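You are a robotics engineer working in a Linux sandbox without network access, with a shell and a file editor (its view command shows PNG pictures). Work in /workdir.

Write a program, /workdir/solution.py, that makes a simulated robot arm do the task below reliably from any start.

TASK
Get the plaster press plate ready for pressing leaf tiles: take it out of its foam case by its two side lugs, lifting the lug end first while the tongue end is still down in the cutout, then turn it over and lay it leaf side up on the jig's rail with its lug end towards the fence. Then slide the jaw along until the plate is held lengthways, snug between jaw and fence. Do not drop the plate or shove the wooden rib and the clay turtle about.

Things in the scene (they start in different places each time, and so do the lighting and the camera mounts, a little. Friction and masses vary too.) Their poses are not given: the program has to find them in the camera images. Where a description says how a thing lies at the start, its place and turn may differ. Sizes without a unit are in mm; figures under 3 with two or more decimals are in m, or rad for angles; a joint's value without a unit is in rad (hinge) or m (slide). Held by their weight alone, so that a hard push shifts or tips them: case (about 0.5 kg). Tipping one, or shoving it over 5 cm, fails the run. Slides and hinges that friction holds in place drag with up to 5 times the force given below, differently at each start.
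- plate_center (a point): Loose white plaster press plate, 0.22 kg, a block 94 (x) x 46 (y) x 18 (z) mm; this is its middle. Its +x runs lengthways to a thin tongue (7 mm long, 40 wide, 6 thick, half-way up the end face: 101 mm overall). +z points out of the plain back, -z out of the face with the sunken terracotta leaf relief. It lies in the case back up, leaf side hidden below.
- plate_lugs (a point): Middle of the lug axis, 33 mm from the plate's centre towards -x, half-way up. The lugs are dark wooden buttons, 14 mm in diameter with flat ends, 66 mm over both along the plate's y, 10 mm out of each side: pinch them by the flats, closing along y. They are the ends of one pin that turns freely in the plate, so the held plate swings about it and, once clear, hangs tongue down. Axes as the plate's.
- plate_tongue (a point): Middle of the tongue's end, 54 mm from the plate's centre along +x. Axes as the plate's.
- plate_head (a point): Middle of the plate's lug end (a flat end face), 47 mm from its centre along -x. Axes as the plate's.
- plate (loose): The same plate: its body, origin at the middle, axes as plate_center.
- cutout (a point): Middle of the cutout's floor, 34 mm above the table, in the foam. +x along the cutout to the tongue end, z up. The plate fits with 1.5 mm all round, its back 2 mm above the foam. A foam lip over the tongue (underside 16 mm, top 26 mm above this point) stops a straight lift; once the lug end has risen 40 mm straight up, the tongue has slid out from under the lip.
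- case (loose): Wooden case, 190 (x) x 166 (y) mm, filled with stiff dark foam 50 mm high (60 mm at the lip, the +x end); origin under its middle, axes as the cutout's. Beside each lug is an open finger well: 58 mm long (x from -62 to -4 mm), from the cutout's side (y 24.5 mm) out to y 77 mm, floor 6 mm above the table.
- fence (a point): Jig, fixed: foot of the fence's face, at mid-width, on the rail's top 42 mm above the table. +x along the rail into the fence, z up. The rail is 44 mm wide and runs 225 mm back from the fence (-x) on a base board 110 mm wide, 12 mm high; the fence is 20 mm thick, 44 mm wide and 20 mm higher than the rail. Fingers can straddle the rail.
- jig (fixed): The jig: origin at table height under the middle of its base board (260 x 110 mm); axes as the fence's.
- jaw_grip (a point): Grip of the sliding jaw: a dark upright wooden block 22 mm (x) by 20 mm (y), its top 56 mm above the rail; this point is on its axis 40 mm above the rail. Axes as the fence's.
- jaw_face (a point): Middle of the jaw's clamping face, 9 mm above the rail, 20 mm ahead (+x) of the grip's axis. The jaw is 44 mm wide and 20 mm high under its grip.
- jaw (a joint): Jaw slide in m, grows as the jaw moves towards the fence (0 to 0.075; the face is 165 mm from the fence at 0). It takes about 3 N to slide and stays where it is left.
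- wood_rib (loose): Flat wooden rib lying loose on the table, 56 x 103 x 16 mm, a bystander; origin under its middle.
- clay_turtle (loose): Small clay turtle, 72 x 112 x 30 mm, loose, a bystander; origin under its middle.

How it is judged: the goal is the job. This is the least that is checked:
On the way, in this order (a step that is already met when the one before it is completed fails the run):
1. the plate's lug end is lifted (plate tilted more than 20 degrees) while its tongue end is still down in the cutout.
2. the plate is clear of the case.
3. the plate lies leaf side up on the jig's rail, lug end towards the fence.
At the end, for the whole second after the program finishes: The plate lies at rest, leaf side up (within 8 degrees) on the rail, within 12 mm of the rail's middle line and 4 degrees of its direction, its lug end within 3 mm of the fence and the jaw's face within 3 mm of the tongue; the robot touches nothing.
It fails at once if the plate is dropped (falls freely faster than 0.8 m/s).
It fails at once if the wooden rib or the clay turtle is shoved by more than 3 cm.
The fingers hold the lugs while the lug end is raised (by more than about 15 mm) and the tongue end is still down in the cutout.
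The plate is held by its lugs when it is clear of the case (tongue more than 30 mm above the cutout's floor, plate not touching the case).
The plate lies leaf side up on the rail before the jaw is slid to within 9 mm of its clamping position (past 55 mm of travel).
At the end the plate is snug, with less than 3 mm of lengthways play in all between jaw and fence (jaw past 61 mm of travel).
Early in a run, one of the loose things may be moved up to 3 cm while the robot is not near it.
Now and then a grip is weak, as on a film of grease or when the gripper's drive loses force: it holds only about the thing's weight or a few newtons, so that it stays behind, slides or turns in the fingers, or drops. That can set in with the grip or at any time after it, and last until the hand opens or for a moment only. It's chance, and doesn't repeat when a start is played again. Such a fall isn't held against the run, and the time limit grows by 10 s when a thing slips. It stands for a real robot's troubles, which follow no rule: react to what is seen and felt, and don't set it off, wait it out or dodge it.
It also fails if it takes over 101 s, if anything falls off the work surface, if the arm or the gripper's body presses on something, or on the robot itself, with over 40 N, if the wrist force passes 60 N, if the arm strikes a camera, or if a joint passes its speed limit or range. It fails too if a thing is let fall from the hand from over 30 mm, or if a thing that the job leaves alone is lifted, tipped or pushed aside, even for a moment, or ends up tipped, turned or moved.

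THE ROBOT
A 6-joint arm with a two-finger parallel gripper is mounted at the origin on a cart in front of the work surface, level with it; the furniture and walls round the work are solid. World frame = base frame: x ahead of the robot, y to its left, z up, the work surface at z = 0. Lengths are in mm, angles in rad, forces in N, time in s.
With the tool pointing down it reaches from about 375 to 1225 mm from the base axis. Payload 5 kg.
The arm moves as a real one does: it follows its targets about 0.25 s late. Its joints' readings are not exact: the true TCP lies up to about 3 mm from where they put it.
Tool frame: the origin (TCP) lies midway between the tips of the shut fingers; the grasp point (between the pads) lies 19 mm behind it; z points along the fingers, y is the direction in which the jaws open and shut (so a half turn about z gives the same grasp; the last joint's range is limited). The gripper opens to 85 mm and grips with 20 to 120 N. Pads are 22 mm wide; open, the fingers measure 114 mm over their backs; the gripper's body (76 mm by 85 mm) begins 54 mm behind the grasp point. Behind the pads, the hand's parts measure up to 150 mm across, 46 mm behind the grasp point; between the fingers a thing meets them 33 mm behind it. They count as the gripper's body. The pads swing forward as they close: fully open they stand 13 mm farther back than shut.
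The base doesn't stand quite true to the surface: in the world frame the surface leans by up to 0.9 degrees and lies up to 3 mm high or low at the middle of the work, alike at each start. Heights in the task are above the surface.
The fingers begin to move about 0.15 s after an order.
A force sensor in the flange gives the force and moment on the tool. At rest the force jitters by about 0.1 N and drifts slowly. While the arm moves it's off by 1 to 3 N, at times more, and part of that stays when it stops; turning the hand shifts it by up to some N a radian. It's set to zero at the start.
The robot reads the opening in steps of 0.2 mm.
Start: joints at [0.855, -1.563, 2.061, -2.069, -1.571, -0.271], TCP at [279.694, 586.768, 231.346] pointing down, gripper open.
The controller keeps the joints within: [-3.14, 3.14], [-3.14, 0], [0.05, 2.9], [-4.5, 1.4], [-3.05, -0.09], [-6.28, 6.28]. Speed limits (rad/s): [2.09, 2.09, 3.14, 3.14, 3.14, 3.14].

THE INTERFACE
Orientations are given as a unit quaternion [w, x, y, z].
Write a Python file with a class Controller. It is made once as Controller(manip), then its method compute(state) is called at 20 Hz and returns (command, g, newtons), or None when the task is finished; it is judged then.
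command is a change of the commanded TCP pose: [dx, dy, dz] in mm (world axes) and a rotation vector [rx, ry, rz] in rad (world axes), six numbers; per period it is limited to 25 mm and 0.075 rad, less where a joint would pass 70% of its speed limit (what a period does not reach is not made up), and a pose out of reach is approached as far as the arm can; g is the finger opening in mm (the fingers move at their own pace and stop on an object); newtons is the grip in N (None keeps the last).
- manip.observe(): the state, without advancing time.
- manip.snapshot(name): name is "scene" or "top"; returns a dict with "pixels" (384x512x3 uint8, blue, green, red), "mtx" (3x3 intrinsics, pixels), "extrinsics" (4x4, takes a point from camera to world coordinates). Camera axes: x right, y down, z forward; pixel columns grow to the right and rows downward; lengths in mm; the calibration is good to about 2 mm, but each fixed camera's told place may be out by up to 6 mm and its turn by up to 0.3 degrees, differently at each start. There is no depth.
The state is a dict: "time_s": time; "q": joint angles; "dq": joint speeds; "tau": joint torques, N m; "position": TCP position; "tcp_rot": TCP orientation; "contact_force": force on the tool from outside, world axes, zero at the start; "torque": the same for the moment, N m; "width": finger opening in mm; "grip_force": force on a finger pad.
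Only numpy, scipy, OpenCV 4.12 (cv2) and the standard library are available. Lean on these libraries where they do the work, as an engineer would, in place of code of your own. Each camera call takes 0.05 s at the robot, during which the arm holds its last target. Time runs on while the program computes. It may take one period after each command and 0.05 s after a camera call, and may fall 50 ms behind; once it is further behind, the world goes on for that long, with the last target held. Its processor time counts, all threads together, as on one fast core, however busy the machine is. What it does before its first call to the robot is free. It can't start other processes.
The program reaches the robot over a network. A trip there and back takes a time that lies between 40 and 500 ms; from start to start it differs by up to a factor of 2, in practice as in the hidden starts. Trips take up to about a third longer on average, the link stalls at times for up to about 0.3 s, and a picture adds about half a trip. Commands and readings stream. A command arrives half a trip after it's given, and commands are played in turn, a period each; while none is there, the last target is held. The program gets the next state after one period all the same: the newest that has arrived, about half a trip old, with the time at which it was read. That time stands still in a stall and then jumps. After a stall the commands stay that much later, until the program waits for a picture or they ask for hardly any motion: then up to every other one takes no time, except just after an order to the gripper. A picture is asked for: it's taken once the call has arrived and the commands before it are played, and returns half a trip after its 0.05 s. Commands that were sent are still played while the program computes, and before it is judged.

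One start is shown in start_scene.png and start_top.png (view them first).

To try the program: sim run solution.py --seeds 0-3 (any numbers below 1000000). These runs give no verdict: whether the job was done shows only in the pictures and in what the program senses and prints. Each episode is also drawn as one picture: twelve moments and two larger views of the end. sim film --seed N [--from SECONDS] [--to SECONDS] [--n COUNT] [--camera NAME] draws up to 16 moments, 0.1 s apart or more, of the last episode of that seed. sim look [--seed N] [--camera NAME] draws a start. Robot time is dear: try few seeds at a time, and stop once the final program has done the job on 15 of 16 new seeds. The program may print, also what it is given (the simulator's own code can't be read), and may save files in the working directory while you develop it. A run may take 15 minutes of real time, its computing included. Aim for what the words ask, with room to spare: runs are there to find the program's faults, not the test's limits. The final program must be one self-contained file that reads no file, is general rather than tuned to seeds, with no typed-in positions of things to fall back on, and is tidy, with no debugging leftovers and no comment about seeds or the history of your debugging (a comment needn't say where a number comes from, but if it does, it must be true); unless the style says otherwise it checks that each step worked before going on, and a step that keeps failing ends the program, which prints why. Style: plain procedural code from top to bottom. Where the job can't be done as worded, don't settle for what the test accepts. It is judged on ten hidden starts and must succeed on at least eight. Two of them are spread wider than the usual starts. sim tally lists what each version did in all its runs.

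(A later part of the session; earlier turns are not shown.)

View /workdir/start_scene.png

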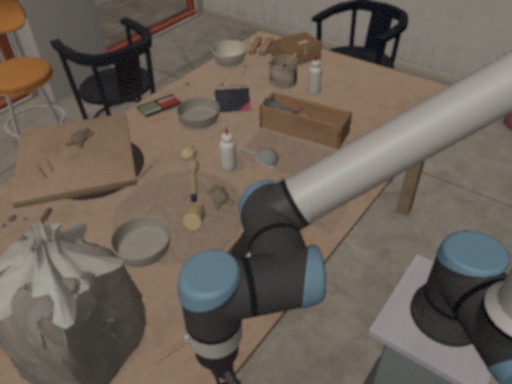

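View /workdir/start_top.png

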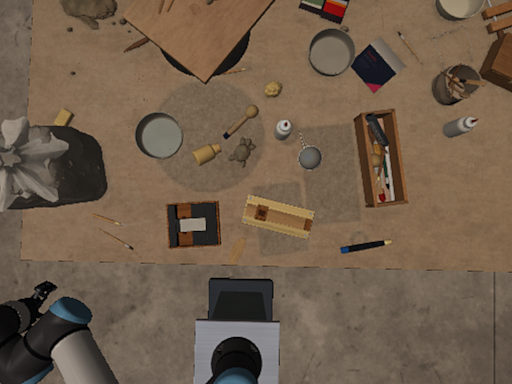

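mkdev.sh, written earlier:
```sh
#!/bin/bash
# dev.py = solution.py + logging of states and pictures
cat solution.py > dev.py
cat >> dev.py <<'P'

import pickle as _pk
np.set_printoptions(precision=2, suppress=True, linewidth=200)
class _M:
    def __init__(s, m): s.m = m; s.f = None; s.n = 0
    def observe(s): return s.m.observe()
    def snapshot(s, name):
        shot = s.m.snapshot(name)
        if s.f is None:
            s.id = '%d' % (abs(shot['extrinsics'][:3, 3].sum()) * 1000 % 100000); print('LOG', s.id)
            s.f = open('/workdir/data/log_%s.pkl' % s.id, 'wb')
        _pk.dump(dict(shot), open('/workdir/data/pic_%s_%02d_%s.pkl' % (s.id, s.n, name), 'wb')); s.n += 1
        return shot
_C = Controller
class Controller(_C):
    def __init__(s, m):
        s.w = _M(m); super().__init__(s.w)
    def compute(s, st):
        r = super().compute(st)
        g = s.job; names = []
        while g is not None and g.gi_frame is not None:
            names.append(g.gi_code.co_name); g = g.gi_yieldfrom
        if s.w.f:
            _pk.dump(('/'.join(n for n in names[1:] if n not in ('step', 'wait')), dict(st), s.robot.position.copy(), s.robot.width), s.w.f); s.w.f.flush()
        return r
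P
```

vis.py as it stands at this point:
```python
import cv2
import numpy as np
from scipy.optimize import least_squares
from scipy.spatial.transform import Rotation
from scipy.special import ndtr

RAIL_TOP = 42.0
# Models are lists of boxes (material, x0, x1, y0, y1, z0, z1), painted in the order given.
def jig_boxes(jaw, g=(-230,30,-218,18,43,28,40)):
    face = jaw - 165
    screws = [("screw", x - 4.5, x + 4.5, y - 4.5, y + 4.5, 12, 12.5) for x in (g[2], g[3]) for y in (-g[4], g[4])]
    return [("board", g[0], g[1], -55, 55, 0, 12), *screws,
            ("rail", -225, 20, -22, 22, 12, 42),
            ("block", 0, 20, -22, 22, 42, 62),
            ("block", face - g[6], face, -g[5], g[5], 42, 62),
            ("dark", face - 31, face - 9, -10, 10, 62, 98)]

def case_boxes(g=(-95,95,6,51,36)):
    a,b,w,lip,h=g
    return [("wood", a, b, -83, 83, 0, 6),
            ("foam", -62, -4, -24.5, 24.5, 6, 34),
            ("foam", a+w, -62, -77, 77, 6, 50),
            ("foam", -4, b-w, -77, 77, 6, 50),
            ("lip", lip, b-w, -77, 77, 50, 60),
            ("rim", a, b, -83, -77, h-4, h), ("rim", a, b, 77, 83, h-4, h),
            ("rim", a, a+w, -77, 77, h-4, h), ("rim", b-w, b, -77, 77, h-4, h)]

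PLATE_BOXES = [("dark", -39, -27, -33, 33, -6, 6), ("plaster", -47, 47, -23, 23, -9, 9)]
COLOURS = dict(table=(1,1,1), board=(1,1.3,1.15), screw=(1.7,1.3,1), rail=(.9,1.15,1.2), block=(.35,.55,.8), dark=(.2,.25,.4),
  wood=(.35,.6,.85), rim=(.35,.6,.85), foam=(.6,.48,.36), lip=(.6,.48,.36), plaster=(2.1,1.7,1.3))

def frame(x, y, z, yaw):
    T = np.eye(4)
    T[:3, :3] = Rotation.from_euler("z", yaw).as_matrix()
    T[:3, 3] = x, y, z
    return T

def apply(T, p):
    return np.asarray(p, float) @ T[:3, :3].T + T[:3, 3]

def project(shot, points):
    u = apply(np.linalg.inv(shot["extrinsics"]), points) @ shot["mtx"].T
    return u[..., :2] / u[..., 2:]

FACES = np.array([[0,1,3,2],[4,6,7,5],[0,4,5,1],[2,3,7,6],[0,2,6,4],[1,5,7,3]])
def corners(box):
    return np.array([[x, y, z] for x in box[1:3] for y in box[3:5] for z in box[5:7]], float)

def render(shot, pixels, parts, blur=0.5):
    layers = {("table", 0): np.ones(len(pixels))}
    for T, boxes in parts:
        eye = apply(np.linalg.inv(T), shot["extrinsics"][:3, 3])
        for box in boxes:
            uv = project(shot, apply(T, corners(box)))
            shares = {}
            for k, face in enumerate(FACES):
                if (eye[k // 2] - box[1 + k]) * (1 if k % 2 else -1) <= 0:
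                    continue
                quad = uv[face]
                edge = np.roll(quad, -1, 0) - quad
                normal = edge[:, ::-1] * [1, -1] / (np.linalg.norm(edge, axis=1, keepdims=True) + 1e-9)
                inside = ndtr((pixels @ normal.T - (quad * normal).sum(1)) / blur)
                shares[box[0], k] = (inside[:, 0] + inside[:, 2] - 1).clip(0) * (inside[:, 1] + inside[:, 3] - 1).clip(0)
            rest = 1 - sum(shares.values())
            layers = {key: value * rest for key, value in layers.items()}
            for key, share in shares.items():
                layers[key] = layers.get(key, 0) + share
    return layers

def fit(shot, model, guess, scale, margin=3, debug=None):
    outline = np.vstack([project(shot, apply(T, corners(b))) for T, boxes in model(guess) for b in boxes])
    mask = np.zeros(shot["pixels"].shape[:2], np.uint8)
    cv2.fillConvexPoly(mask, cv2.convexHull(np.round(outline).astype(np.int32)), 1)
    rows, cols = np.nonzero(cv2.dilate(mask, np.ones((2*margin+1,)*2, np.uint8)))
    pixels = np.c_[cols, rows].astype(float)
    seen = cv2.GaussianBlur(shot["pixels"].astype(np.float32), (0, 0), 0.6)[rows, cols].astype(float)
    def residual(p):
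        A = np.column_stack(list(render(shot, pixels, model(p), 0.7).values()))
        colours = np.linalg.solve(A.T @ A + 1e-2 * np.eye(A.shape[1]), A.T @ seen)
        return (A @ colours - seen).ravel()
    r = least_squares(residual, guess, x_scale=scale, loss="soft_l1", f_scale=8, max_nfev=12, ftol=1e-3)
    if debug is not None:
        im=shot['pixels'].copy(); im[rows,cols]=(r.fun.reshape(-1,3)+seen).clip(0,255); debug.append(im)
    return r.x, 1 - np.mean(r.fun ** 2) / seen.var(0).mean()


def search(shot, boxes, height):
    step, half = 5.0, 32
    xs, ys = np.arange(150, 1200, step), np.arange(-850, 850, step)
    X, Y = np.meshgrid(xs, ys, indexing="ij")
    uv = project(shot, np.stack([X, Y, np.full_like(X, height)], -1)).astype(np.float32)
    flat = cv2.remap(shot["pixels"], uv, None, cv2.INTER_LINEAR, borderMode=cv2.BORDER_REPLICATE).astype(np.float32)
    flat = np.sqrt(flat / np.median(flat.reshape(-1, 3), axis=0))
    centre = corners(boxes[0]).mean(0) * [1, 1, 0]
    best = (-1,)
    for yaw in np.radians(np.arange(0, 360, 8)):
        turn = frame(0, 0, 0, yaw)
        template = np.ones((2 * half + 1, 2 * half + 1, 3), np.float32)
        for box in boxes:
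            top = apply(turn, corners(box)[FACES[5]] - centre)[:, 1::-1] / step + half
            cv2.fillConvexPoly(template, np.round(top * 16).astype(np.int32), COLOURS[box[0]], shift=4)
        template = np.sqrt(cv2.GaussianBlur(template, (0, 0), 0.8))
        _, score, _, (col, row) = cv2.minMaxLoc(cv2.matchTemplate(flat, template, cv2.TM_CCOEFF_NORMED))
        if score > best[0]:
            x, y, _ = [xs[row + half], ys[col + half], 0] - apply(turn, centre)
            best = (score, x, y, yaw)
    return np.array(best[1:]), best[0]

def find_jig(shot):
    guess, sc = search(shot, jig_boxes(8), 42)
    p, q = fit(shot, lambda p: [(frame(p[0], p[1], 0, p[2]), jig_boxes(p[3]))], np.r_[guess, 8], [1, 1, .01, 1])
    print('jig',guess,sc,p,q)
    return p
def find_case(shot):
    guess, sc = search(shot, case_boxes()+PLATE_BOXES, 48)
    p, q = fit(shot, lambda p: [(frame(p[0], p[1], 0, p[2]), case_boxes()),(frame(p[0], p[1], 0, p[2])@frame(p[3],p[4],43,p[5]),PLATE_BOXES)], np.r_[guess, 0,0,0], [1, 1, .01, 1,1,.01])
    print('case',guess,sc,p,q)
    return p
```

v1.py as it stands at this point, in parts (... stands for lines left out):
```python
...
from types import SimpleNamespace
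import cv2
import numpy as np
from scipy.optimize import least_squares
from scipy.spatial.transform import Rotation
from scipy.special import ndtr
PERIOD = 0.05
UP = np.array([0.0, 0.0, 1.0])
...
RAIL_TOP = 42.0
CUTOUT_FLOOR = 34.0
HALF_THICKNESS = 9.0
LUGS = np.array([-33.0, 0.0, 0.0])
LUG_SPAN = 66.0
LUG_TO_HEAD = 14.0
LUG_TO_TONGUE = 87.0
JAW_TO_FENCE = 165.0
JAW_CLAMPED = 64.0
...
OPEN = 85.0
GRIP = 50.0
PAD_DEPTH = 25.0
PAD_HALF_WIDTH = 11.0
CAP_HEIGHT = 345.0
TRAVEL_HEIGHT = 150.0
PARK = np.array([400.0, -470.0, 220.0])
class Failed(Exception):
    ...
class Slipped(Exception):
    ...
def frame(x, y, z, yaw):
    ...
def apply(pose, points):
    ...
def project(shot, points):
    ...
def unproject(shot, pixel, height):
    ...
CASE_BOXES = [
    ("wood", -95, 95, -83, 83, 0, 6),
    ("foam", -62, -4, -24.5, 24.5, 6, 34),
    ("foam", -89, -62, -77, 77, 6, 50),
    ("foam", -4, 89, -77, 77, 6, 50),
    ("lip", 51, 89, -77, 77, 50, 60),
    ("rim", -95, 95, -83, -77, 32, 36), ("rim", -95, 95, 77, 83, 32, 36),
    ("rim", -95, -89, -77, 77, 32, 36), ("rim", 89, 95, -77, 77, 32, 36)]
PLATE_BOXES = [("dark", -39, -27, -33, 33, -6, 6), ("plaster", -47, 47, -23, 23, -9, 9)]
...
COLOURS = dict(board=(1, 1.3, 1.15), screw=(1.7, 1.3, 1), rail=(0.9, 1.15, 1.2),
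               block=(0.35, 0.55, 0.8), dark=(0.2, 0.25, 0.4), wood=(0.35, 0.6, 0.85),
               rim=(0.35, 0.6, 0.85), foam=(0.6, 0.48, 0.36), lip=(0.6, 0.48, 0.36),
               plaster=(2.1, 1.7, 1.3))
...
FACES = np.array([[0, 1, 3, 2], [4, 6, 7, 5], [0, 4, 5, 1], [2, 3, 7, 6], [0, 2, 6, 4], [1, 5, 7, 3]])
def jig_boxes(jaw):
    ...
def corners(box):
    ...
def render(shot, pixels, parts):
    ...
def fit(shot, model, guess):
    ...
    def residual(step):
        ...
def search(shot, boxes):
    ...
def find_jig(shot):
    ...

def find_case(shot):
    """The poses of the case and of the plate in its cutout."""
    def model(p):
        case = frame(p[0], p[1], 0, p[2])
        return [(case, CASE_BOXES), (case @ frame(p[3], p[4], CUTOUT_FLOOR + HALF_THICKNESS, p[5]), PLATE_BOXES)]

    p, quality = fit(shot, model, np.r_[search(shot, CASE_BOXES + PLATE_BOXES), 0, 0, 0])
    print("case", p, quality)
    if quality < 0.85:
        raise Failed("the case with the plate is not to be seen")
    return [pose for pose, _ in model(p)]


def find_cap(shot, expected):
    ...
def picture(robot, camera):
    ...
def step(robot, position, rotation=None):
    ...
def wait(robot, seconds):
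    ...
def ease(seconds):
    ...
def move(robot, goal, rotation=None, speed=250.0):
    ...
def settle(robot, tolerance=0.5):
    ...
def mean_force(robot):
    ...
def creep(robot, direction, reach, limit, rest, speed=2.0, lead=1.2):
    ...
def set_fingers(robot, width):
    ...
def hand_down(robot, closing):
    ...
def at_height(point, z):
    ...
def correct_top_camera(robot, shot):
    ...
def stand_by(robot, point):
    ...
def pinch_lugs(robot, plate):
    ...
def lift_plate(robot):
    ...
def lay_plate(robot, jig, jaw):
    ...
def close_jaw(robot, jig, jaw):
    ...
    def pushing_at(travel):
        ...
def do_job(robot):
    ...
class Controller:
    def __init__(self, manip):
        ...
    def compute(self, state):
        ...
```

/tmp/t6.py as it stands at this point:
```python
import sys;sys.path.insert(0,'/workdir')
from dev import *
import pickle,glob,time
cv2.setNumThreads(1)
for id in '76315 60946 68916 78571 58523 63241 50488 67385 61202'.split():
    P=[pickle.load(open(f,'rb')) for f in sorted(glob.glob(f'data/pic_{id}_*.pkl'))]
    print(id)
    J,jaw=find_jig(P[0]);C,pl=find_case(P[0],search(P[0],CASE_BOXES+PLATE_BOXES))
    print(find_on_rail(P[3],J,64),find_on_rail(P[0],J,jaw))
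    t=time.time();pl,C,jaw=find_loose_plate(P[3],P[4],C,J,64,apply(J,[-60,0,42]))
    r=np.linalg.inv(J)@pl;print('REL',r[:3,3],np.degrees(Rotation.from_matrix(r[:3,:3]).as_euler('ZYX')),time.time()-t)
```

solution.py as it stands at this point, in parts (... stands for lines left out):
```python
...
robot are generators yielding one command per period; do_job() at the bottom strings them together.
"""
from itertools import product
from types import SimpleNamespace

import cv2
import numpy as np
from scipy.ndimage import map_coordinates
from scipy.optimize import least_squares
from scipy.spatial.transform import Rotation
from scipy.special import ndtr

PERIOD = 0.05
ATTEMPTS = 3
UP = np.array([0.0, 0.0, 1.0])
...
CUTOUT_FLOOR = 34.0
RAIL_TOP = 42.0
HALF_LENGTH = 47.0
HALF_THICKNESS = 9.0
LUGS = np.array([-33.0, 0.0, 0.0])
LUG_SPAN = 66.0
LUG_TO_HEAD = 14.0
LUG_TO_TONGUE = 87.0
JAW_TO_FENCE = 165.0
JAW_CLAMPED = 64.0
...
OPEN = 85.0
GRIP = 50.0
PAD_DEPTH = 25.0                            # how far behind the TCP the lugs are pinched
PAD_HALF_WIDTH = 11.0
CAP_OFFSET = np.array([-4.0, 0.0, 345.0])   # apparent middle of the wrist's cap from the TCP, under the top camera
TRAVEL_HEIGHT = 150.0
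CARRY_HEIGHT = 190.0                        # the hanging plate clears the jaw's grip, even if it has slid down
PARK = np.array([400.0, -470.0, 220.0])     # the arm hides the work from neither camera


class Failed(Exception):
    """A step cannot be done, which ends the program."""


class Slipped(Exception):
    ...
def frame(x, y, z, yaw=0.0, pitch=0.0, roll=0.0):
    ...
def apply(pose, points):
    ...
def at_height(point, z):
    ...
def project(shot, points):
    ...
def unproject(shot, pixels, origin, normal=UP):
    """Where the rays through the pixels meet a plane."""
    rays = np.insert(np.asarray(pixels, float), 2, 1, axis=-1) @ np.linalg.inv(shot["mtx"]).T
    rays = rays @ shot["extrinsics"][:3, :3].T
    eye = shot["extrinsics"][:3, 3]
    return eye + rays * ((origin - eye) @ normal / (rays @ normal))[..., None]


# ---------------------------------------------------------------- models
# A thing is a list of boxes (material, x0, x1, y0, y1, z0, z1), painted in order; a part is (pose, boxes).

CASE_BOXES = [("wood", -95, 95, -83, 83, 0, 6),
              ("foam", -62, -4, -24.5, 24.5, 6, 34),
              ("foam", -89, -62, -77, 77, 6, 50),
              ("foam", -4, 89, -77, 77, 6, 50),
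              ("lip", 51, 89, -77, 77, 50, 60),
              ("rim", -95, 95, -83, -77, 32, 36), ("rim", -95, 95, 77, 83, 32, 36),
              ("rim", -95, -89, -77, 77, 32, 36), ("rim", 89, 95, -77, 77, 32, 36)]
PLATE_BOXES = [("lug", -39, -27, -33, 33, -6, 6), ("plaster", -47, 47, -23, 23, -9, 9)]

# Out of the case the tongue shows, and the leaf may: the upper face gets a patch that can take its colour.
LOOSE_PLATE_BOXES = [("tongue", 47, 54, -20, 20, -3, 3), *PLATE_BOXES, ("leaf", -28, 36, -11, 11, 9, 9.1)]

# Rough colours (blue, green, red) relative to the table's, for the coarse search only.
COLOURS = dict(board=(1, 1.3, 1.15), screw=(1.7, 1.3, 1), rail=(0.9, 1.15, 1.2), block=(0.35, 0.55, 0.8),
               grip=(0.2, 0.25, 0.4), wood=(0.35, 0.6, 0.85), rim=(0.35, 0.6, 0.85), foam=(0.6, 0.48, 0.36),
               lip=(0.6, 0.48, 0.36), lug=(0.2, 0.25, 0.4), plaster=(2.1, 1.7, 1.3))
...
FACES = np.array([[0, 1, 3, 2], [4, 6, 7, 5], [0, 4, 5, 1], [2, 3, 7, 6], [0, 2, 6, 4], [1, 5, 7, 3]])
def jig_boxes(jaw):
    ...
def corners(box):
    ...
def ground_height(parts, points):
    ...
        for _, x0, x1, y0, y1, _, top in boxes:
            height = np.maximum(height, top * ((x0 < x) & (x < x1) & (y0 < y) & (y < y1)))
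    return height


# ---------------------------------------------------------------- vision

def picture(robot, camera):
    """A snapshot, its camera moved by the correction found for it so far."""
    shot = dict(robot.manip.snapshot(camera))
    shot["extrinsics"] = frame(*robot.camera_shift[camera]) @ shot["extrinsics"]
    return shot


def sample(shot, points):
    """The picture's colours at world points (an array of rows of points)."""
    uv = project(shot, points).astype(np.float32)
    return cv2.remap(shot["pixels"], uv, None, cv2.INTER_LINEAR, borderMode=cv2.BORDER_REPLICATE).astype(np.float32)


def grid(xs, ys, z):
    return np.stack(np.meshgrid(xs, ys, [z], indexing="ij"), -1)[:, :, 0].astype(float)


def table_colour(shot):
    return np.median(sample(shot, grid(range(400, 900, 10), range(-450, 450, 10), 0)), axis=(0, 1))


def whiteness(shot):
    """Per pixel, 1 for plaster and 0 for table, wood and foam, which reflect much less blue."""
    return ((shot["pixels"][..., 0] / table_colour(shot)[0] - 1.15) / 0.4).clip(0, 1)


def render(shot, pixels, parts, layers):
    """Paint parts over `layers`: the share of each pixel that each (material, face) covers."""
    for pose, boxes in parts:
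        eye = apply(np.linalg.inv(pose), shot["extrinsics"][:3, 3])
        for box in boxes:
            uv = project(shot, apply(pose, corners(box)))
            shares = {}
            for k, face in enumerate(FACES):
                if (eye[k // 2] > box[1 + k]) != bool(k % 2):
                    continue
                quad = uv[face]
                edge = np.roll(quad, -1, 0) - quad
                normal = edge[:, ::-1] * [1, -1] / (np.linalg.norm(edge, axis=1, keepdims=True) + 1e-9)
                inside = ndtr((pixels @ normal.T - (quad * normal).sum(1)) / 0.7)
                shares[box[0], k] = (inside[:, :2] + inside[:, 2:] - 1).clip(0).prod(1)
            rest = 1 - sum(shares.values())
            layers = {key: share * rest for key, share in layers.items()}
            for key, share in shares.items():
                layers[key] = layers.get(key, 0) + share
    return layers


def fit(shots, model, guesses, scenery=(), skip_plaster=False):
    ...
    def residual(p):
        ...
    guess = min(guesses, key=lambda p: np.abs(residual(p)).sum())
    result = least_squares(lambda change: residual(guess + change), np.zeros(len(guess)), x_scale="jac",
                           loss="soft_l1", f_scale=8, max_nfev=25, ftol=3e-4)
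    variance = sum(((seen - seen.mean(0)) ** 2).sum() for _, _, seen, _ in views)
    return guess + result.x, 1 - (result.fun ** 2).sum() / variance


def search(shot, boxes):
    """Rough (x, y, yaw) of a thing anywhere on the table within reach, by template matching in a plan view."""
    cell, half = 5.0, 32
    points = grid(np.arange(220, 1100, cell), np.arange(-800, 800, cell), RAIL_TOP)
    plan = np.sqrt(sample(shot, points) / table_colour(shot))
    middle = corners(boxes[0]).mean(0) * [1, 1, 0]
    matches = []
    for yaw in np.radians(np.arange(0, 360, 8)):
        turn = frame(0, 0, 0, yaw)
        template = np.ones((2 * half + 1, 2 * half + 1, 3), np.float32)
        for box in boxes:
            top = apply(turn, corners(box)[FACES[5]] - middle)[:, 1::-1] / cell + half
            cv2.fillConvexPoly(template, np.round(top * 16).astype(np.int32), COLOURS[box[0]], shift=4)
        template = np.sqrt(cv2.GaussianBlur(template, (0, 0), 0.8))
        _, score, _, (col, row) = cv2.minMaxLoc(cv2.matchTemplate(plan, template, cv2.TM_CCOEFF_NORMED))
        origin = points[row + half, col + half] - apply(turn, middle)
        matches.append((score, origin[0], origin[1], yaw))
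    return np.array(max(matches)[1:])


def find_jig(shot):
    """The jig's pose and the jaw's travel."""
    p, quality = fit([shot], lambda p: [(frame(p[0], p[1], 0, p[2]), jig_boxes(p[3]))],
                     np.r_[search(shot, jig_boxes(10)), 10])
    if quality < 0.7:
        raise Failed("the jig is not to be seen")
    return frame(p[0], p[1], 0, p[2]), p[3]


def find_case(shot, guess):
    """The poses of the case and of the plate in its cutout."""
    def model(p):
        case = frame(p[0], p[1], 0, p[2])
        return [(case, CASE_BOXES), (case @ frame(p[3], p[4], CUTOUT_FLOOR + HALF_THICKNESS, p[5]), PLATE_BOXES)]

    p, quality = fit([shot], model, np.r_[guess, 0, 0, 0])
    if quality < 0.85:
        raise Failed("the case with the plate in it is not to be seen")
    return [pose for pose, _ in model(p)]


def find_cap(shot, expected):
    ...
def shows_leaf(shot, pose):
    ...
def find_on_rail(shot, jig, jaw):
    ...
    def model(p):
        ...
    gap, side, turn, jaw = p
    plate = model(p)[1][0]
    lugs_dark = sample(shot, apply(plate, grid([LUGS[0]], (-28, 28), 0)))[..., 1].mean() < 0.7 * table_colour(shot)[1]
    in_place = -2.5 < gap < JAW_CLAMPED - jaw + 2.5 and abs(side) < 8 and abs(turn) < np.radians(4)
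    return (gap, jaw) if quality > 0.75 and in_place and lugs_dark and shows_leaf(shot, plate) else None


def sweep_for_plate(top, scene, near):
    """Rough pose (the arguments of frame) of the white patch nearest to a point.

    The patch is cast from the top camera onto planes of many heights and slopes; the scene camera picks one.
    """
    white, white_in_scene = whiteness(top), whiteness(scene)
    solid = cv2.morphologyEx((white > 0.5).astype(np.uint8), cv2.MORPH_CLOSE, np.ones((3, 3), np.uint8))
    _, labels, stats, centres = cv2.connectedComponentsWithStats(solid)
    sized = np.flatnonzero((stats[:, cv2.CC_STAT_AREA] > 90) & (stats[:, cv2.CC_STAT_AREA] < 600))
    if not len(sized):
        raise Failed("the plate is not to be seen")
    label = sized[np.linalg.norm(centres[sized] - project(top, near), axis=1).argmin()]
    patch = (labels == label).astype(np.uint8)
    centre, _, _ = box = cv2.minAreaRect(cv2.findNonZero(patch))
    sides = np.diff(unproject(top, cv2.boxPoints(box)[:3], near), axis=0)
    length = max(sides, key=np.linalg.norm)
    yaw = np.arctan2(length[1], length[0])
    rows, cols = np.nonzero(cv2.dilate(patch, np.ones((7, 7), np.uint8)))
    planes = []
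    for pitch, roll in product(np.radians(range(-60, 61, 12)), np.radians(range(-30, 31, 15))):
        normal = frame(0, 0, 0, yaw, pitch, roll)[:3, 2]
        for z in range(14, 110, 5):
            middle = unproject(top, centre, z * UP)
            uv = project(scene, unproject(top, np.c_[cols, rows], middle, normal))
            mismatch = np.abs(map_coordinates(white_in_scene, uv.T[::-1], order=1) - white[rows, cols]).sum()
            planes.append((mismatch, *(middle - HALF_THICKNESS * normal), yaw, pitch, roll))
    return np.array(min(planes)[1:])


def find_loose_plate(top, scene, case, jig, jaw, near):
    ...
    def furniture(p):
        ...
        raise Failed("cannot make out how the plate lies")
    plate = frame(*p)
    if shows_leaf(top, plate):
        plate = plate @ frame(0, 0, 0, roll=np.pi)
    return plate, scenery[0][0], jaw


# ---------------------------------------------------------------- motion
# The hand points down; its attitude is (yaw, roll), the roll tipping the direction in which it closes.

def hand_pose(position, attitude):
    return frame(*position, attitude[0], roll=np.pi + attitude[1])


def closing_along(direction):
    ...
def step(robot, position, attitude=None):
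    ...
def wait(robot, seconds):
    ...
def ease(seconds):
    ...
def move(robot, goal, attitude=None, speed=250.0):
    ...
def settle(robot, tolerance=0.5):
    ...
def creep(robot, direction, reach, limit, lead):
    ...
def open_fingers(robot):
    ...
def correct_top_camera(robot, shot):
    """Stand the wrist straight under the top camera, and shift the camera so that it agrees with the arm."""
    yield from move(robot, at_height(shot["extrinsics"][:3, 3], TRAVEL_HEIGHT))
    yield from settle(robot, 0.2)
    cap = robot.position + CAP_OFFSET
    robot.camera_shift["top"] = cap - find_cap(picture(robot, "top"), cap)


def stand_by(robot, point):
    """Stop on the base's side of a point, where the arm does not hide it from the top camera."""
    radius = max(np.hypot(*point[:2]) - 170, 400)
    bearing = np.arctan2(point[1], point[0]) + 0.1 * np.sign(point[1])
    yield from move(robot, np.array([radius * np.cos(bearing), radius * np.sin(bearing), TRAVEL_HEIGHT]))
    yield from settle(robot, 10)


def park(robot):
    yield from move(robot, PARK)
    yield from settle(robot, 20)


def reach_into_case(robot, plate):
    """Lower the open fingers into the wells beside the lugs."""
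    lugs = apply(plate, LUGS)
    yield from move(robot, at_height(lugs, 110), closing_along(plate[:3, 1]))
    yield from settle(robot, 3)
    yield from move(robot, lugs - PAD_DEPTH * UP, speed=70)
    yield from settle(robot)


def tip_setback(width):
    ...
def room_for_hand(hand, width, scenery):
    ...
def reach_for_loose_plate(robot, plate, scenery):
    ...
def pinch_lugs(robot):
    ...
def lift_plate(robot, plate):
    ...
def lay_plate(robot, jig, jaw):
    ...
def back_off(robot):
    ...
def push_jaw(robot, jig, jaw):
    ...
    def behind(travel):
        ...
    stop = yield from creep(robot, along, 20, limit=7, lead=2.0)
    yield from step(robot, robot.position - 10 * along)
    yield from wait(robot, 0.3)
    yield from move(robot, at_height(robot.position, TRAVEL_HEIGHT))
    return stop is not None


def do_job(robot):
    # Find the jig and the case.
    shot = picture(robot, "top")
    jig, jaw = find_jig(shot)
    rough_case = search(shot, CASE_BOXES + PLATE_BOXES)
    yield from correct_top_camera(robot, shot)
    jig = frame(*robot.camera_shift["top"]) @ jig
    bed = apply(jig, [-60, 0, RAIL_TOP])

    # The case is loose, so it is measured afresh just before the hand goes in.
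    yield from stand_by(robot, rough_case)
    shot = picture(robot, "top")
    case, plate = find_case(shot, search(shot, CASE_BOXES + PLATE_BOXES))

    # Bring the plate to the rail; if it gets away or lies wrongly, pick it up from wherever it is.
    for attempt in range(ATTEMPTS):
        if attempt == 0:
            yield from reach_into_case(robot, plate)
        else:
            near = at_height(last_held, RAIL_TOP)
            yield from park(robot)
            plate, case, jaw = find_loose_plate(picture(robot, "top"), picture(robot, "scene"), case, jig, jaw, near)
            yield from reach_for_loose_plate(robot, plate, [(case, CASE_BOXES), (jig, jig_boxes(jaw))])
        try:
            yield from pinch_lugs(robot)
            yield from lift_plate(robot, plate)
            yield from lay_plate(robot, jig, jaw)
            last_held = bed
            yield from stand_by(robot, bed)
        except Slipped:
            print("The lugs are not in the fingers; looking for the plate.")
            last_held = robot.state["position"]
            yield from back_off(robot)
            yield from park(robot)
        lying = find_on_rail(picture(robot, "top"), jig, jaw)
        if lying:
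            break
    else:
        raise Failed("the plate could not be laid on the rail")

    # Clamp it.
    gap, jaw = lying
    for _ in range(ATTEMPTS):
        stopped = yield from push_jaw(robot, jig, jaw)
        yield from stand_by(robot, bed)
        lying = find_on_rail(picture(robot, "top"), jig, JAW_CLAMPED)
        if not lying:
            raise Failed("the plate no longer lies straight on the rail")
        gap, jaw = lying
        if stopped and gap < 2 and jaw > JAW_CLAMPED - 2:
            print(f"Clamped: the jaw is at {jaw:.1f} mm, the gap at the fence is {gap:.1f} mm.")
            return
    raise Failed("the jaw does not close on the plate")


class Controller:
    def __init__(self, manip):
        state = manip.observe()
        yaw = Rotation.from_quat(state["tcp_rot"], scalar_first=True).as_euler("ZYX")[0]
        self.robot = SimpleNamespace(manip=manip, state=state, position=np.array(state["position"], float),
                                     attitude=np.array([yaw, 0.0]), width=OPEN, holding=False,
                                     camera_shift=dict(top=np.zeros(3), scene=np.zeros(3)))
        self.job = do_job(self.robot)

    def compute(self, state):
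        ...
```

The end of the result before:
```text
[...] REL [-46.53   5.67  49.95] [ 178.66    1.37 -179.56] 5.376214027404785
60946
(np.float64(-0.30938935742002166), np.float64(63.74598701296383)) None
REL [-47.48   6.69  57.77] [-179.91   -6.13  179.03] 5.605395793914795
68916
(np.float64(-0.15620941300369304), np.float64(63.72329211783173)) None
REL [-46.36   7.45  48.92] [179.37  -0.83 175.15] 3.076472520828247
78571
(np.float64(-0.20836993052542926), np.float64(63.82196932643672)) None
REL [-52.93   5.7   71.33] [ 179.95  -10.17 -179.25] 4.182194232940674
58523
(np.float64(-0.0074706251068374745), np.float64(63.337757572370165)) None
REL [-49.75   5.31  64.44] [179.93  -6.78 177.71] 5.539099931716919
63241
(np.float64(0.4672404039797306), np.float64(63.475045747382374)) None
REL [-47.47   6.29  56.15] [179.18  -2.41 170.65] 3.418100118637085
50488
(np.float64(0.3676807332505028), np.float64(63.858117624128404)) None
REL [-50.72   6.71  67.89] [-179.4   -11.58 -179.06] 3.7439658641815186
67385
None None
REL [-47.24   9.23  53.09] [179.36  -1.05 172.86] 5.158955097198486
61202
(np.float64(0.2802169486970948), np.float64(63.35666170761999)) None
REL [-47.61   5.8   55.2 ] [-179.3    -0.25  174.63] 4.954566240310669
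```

```bash
cd /workdir; cat > /tmp/t7.py <<'E'
import sys;sys.path.insert(0,'/workdir')
import solution as S
from solution import *
import pickle,glob,time
np.set_printoptions(precision=2,suppress=True,linewidth=200)
cap={}
_s=S.sweep_for_plate
def sw(top,scene,near):
    cap['scene']=scene;r=_s(top,scene,near);print('rough',r);return r
S.sweep_for_plate=sw
ims=[]
for id in '76315 78571 58523 50488'.split():
    P=[pickle.load(open(f,'rb')) for f in sorted(glob.glob(f'data/pic_{id}_*.pkl'))]
    J,jaw=find_jig(P[0]);C,pl=find_case(P[0],search(P[0],CASE_BOXES+PLATE_BOXES))
    pl,C,jaw=S.find_loose_plate(P[3],P[4],C,J,64,apply(J,[-60,0,42]))
    s=cap['scene'];u=project(s,apply(J,[-80,0,42])).astype(int);o=u-[45,35];K=9
    im=cv2.resize(s['pixels'][o[1]:o[1]+60,o[0]:o[0]+90],None,fx=K,fy=K,interpolation=cv2.INTER_CUBIC);im=cv2.convertScaleAbs(im,alpha=1.4)
    for T,bs,c in((J,jig_boxes(64),(255,0,0)),(pl@frame(0,0,0,roll=np.pi),PLATE_BOXES[1:],(0,255,0))):
        for b in bs: cv2.polylines(im,[((project(s,apply(T,corners(b)[FACES[5]]))-o+.5)*K).astype(np.int32)],True,c)
    ims.append(im)
cv2.imwrite('/tmp/a.png',np.vstack([np.hstack(ims[:2]),np.hstack(ims[2:])]))
E
python3 /tmp/t7.py
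```

View /tmp/a.png

```text
rough [ 590.   -139.94   50.     -1.95    0.      0.  ]
rough [ 549.84 -355.24   55.     -1.53    0.      0.  ]
rough [ 551.27 -273.02   55.     -1.6     0.      0.  ]
rough [ 581.68 -315.78   60.2    -1.33    0.21    0.  ]
```

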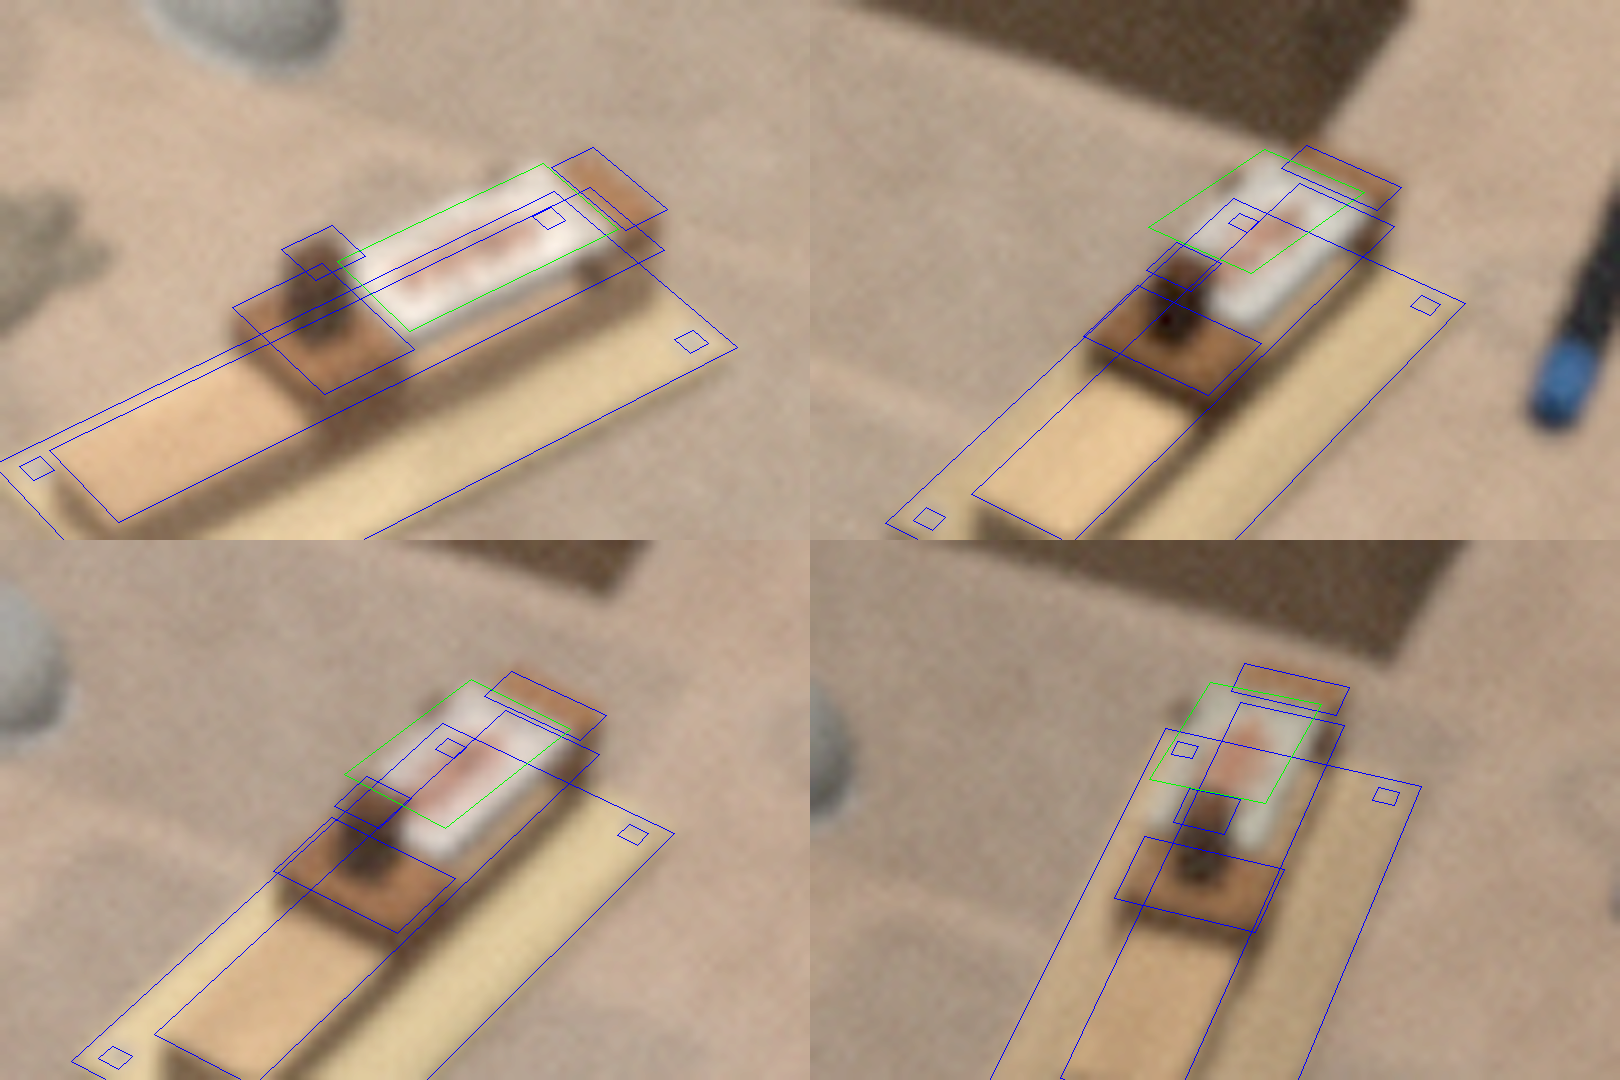

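```bash
cd /workdir; python3 - <<'E'
s=open('solution.py').read()
def rep(a,b,n=1):
    global s
    assert s.count(a)>=1,a
    s=s.replace(a,b)
def between(a,b,new):
    global s
    i=s.index(a);j=s.index(b,i);s=s[:i]+new+s[j:]
rep("from scipy.ndimage import map_coordinates\n","")
rep("import least_squares","import least_squares, linprog")
rep("PARK = np.array([400.0, -470.0, 220.0])     # the arm hides the work from neither camera",
    "STAND_BACK = np.array([330.0, 240.0, TRAVEL_HEIGHT])   # here or mirrored, the arm hides nothing on the table")
between('CASE_BOXES = [','PLATE_BOXES = [','''CASE_BOXES = [("wood", -95, 95, -83, 83, 0, 6),
              ("floor", -62, 60, -24.5, 24.5, 6, 34),
              ("foam", -89, -62, -77, 77, 6, 50), ("foam", -70, -48.5, -24.5, 24.5, 34, 50),
              ("foam", -4, 89, -77, -24.5, 6, 50), ("foam", -4, 89, 24.5, 77, 6, 50),
              ("lip", 49, 89, -77, 77, 50, 60),
              ("rim", -95, 95, -83, -77, 32, 36), ("rim", -95, 95, 77, 83, 32, 36),
              ("rim", -95, -89, -77, 77, 32, 36), ("rim", 89, 95, -77, 77, 32, 36)]
''')
rep("lip=(0.6, 0.48, 0.36), lug","floor=(0.6, 0.48, 0.36), lip=(0.6, 0.48, 0.36), lug")
between("def picture(","def sample",'''def picture(robot):
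    """A snapshot from the top camera, moved by the correction found for it."""
    shot = dict(robot.manip.snapshot("top"))
    shot["extrinsics"] = frame(*robot.camera_shift) @ shot["extrinsics"]
    return shot


''')
between("def whiteness","def render",'''def plaster_mask(shot):
    """The white pixels: table, wood and foam reflect much less blue."""
    white = (shot["pixels"][..., 0] > 1.35 * table_colour(shot)[0]).astype(np.uint8)
    return cv2.morphologyEx(white, cv2.MORPH_CLOSE, np.ones((3, 3), np.uint8))


''')
between("def fit(","def search",'''def fit(shot, model, guesses, scenery=(), skip_plaster=False):
    """Tune the parts model(p) to the picture, from the best of the guesses; colours are fitted along the way.

    Returns p and the share of the picture's variance that it explains.
    """
    guesses = np.atleast_2d(guesses).astype(float)
    mask = np.zeros(shot["pixels"].shape[:2], np.uint8)
    for pose, boxes in model(guesses.mean(0)):
        outline = project(shot, apply(pose, np.vstack([corners(box) for box in boxes])))
        cv2.fillConvexPoly(mask, cv2.convexHull(np.round(outline).astype(np.int32)), 1)
    mask = cv2.dilate(mask, np.ones((7, 7), np.uint8))
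    if skip_plaster:
        mask[cv2.dilate(plaster_mask(shot), np.ones((5, 5), np.uint8)) > 0] = 0
    rows, cols = np.nonzero(mask)
    pixels = np.c_[cols, rows].astype(float)
    seen = cv2.GaussianBlur(shot["pixels"].astype(float), (0, 0), 0.6)[rows, cols]
    backdrop = render(shot, pixels, scenery, {"table": np.ones(len(pixels))})

    def residual(p):
        shares = np.column_stack(list(render(shot, pixels, model(p), backdrop).values()))
        colours = np.linalg.solve(shares.T @ shares + 0.01 * np.eye(shares.shape[1]), shares.T @ seen)
        return (shares @ colours - seen).ravel()

    guess = min(guesses, key=lambda p: np.abs(residual(p)).sum())
    result = least_squares(lambda change: residual(guess + change), np.zeros(len(guess)), x_scale="jac",
                           loss="soft_l1", f_scale=8, max_nfev=25, ftol=3e-4)
    return guess + result.x, 1 - np.mean(result.fun ** 2) / seen.var(0).mean()


''')
rep("fit([shot]","fit(shot")
rep("def find_case(shot, guess)","def find_case(shot)")
rep("np.r_[guess, 0, 0, 0]","np.r_[search(shot, CASE_BOXES + PLATE_BOXES), 0, 0, 0]")
between("def sweep_for_plate","# ---------------------------------------------------------------- motion",'''def white_patch(shot, near):
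    """The corners, in pixels, of the plate-sized white patch nearest to a point."""
    _, labels, stats, centres = cv2.connectedComponentsWithStats(plaster_mask(shot))
    sized = np.flatnonzero((stats[:, cv2.CC_STAT_AREA] > 90) & (stats[:, cv2.CC_STAT_AREA] < 600))
    if not len(sized):
        raise Failed("the plate is not to be seen")
    label = sized[np.linalg.norm(centres[sized] - project(shot, near), axis=1).argmin()]
    return cv2.boxPoints(cv2.minAreaRect(cv2.findNonZero((labels == label).astype(np.uint8))))


def resting_pose(shot, patch, scenery):
    """Rough pose of a plate that fills a patch of the picture and lies as low as the scenery lets it."""
    pose = frame(0, 0, RAIL_TOP)
    for _ in range(4):
        normal = pose[:3, 2]
        quad = unproject(shot, patch, pose[:3, 3] + HALF_THICKNESS * normal, normal) - 2 * HALF_THICKNESS * normal
        middle = quad.mean(0)
        short, long = sorted(np.diff(quad[:3, :2], axis=0), key=np.linalg.norm)
        yaw = np.arctan2(long[1], long[0])
        half_length, half_width = np.linalg.norm([long, short], axis=1) / 2 - 3
        underside = grid(np.linspace(-half_length, half_length, 30), np.linspace(-half_width, half_width, 12), 1).reshape(-1, 3)
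        ground = ground_height(scenery, apply(frame(*middle, yaw), underside))
        slope_x, slope_y, z = linprog([0, 0, 1], A_ub=-underside, b_ub=-ground, bounds=[(-2, 2), (-1, 1), (0, None)]).x
        pitch = -np.arctan(slope_x)
        pose = frame(*at_height(middle, z), yaw, pitch, np.arctan(slope_y * np.cos(pitch))) @ frame(0, 0, HALF_THICKNESS)
    return pose


def find_loose_plate(shot, case, jig, jaw, near):
    """The pose of the plate however it has come to lie, the case's pose and the jaw's travel."""
    def furniture(p):
        return [(case @ frame(p[0], p[1], 0, p[2]), CASE_BOXES), (jig, jig_boxes(p[3]))]

    p, _ = fit(shot, furniture, (0, 0, 0, jaw), skip_plaster=True)
    scenery, jaw = furniture(p), p[3]
    rough = resting_pose(shot, white_patch(shot, near), scenery)
    fits = [fit(shot, lambda p: [(rough @ frame(p[0], p[1], 0, p[2]), LOOSE_PLATE_BOXES)], (0, 0, turn), scenery)
            for turn in (0, np.pi)]
    p, quality = max(fits, key=lambda result: result[1])
    if quality < 0.7:
        raise Failed("cannot make out how the plate lies")
    plate = rough @ frame(p[0], p[1], 0, p[2])
    if shows_leaf(shot, plate):
        plate = plate @ frame(0, 0, 0, roll=np.pi)
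    return plate, scenery[0][0], jaw


''')
rep('robot.camera_shift["top"]','robot.camera_shift')
rep('picture(robot, "top")','picture(robot)')
rep("camera_shift=dict(top=np.zeros(3), scene=np.zeros(3))","camera_shift=np.zeros(3)")
between("def stand_by","def reach_into_case",'''def stand_back(robot, side):
    """Clear the camera's view, to the left if `side` is positive, else to the right."""
    yield from move(robot, STAND_BACK * [1, np.copysign(1, side), 1])
    yield from settle(robot, 15)


''')
between("def do_job","class Controller",'''def do_job(robot):
    # Find the jig, and correct the camera against the arm.
    shot = picture(robot)
    jig, jaw = find_jig(shot)
    yield from correct_top_camera(robot, shot)
    jig = frame(*robot.camera_shift) @ jig

    # The case is loose, so it is measured just before the hand goes in.
    yield from stand_back(robot, -jig[1, 3])
    case, plate = find_case(picture(robot))
    yield from reach_into_case(robot, plate)

    # Bring the plate to the rail; if it gets away or lies wrongly, pick it up from wherever it is.
    for attempts_left in reversed(range(ATTEMPTS)):
        try:
            yield from pinch_lugs(robot)
            yield from lift_plate(robot, plate)
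            yield from lay_plate(robot, jig, jaw)
            last_held = robot.position
        except Slipped:
            print("The lugs are not in the fingers; looking for the plate.")
            last_held = robot.state["position"]
            yield from back_off(robot)
        yield from stand_back(robot, last_held[1])
        shot = picture(robot)
        lying = find_on_rail(shot, jig, jaw)
        if lying:
            break
        if not attempts_left:
            raise Failed("the plate could not be laid on the rail")
        plate, case, jaw = find_loose_plate(shot, case, jig, jaw, at_height(last_held, RAIL_TOP))
        yield from reach_for_loose_plate(robot, plate, [(case, CASE_BOXES), (jig, jig_boxes(jaw))])

    # Clamp it.
    _, jaw = lying
    for _ in range(ATTEMPTS):
        stopped = yield from push_jaw(robot, jig, jaw)
        yield from stand_back(robot, jig[1, 3])
        lying = find_on_rail(picture(robot), jig, JAW_CLAMPED)
        if not lying:
            raise Failed("the plate no longer lies straight on the rail")
        gap, jaw = lying
        if stopped and gap < 2 and jaw > JAW_CLAMPED - 2:
            print(f"Clamped: the jaw is at {jaw:.1f} mm, the gap at the fence is {gap:.1f} mm.")
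            return
    raise Failed("the jaw does not close on the plate")


''')
open('solution.py','w').write(s)
E
./mkdev.sh
cat > /tmp/t6.py <<'E'
import sys;sys.path.insert(0,'/workdir')
from dev import *
import pickle,glob,time
cv2.setNumThreads(1)
def rel(A,B):
    r=np.linalg.inv(A)@B;return r[:3,3],np.degrees(Rotation.from_matrix(r[:3,:3]).as_euler('ZYX'))
D=[]
for id in '76315 60946 68916 78571 58523 63241 50488 67385 61202'.split():
    P=[pickle.load(open(f,'rb')) for f in sorted(glob.glob(f'data/pic_{id}_*.pkl'))]
    J,jaw=find_jig(P[0]);C,pl=find_case(P[0])
    t=time.time();pl,_,_=find_loose_plate(P[3],C,J,64,apply(J,[-60,0,42]));t=time.time()-t
    p2,_,_=find_loose_plate(P[0],C,J,jaw,C[:3,3])
    print(id,*rel(J,pl),*rel(C,p2),'%.1f'%t)
    D.append(np.hstack([cv2.absdiff(P[0]['pixels'],P[k]['pixels'])[120:280,120:380] for k in(1,2,3)]))
cv2.imwrite('/tmp/a.png',cv2.convertScaleAbs(np.vstack(D),alpha=4))
E
OMP_NUM_THREADS=1 python3 /tmp/t6.py > /tmp/o.txt; head -9 /tmp/o.txt; grep -v fit /tmp/o.txt
```

View /tmp/a.png

```text
  fit [ 567.97 -182.62    4.36   17.17] 0.895
  fit [534.11 306.13   4.37   1.19   0.77   0.  ] 0.984
  fit [ 0.65  2.63 -0.01 63.22] 0.966
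  fit [-2.05 -0.14 -0.  ] 0.770
  fit [ 0.95 -0.31  3.14] 0.932
  fit [-0.    0.01  0.   17.17] 0.962
  fit [-0.35  0.13  0.  ] 0.995
  fit [-0.23  0.41  3.14] 0.989
76315 [-46.83   5.68  51.  ] [178.61   0.   180.  ] [ 1.07  0.69 43.  ] [0.05 0.   0.  ] 1.9
76315 [-46.83   5.68  51.  ] [178.61   0.   180.  ] [ 1.07  0.69 43.  ] [0.05 0.   0.  ] 1.9
60946 [-46.72   6.35  51.  ] [179.99   0.   180.  ] [ 1.57 -0.55 43.  ] [0.38 0.   0.  ] 1.5
68916 [-46.87   7.16  51.  ] [178.85   0.   180.  ] [ 1.14 -0.27 43.  ] [-0.07  0.    0.  ] 1.5
78571 [-47.61   4.78  51.  ] [-179.52    0.   -180.  ] [ 0.69 -0.3  43.  ] [0.59 0.   0.  ] 0.5
58523 [-47.06   4.71  51.  ] [-179.86    0.   -180.  ] [ 0.82  0.14 43.  ] [-0.17  0.    0.  ] 1.8
63241 [-47.29   6.5   51.  ] [178.22   0.   180.  ] [ 0.81  0.61 43.  ] [-0.12  0.    0.  ] 1.9
50488 [-47.26   6.16  51.  ] [-179.3    0.  -180. ] [ 1.16  1.11 43.  ] [0.15 0.   0.  ] 1.6
67385 [-47.51   9.05  51.  ] [179.14   0.   180.  ] [ 0.98  0.42 43.  ] [-0.2  0.   0. ] 1.9
61202 [-47.55   5.74  51.  ] [-179.79    0.    180.  ] [ 1.16 -0.16 43.  ] [-0.09  0.    0.  ] 1.4
```

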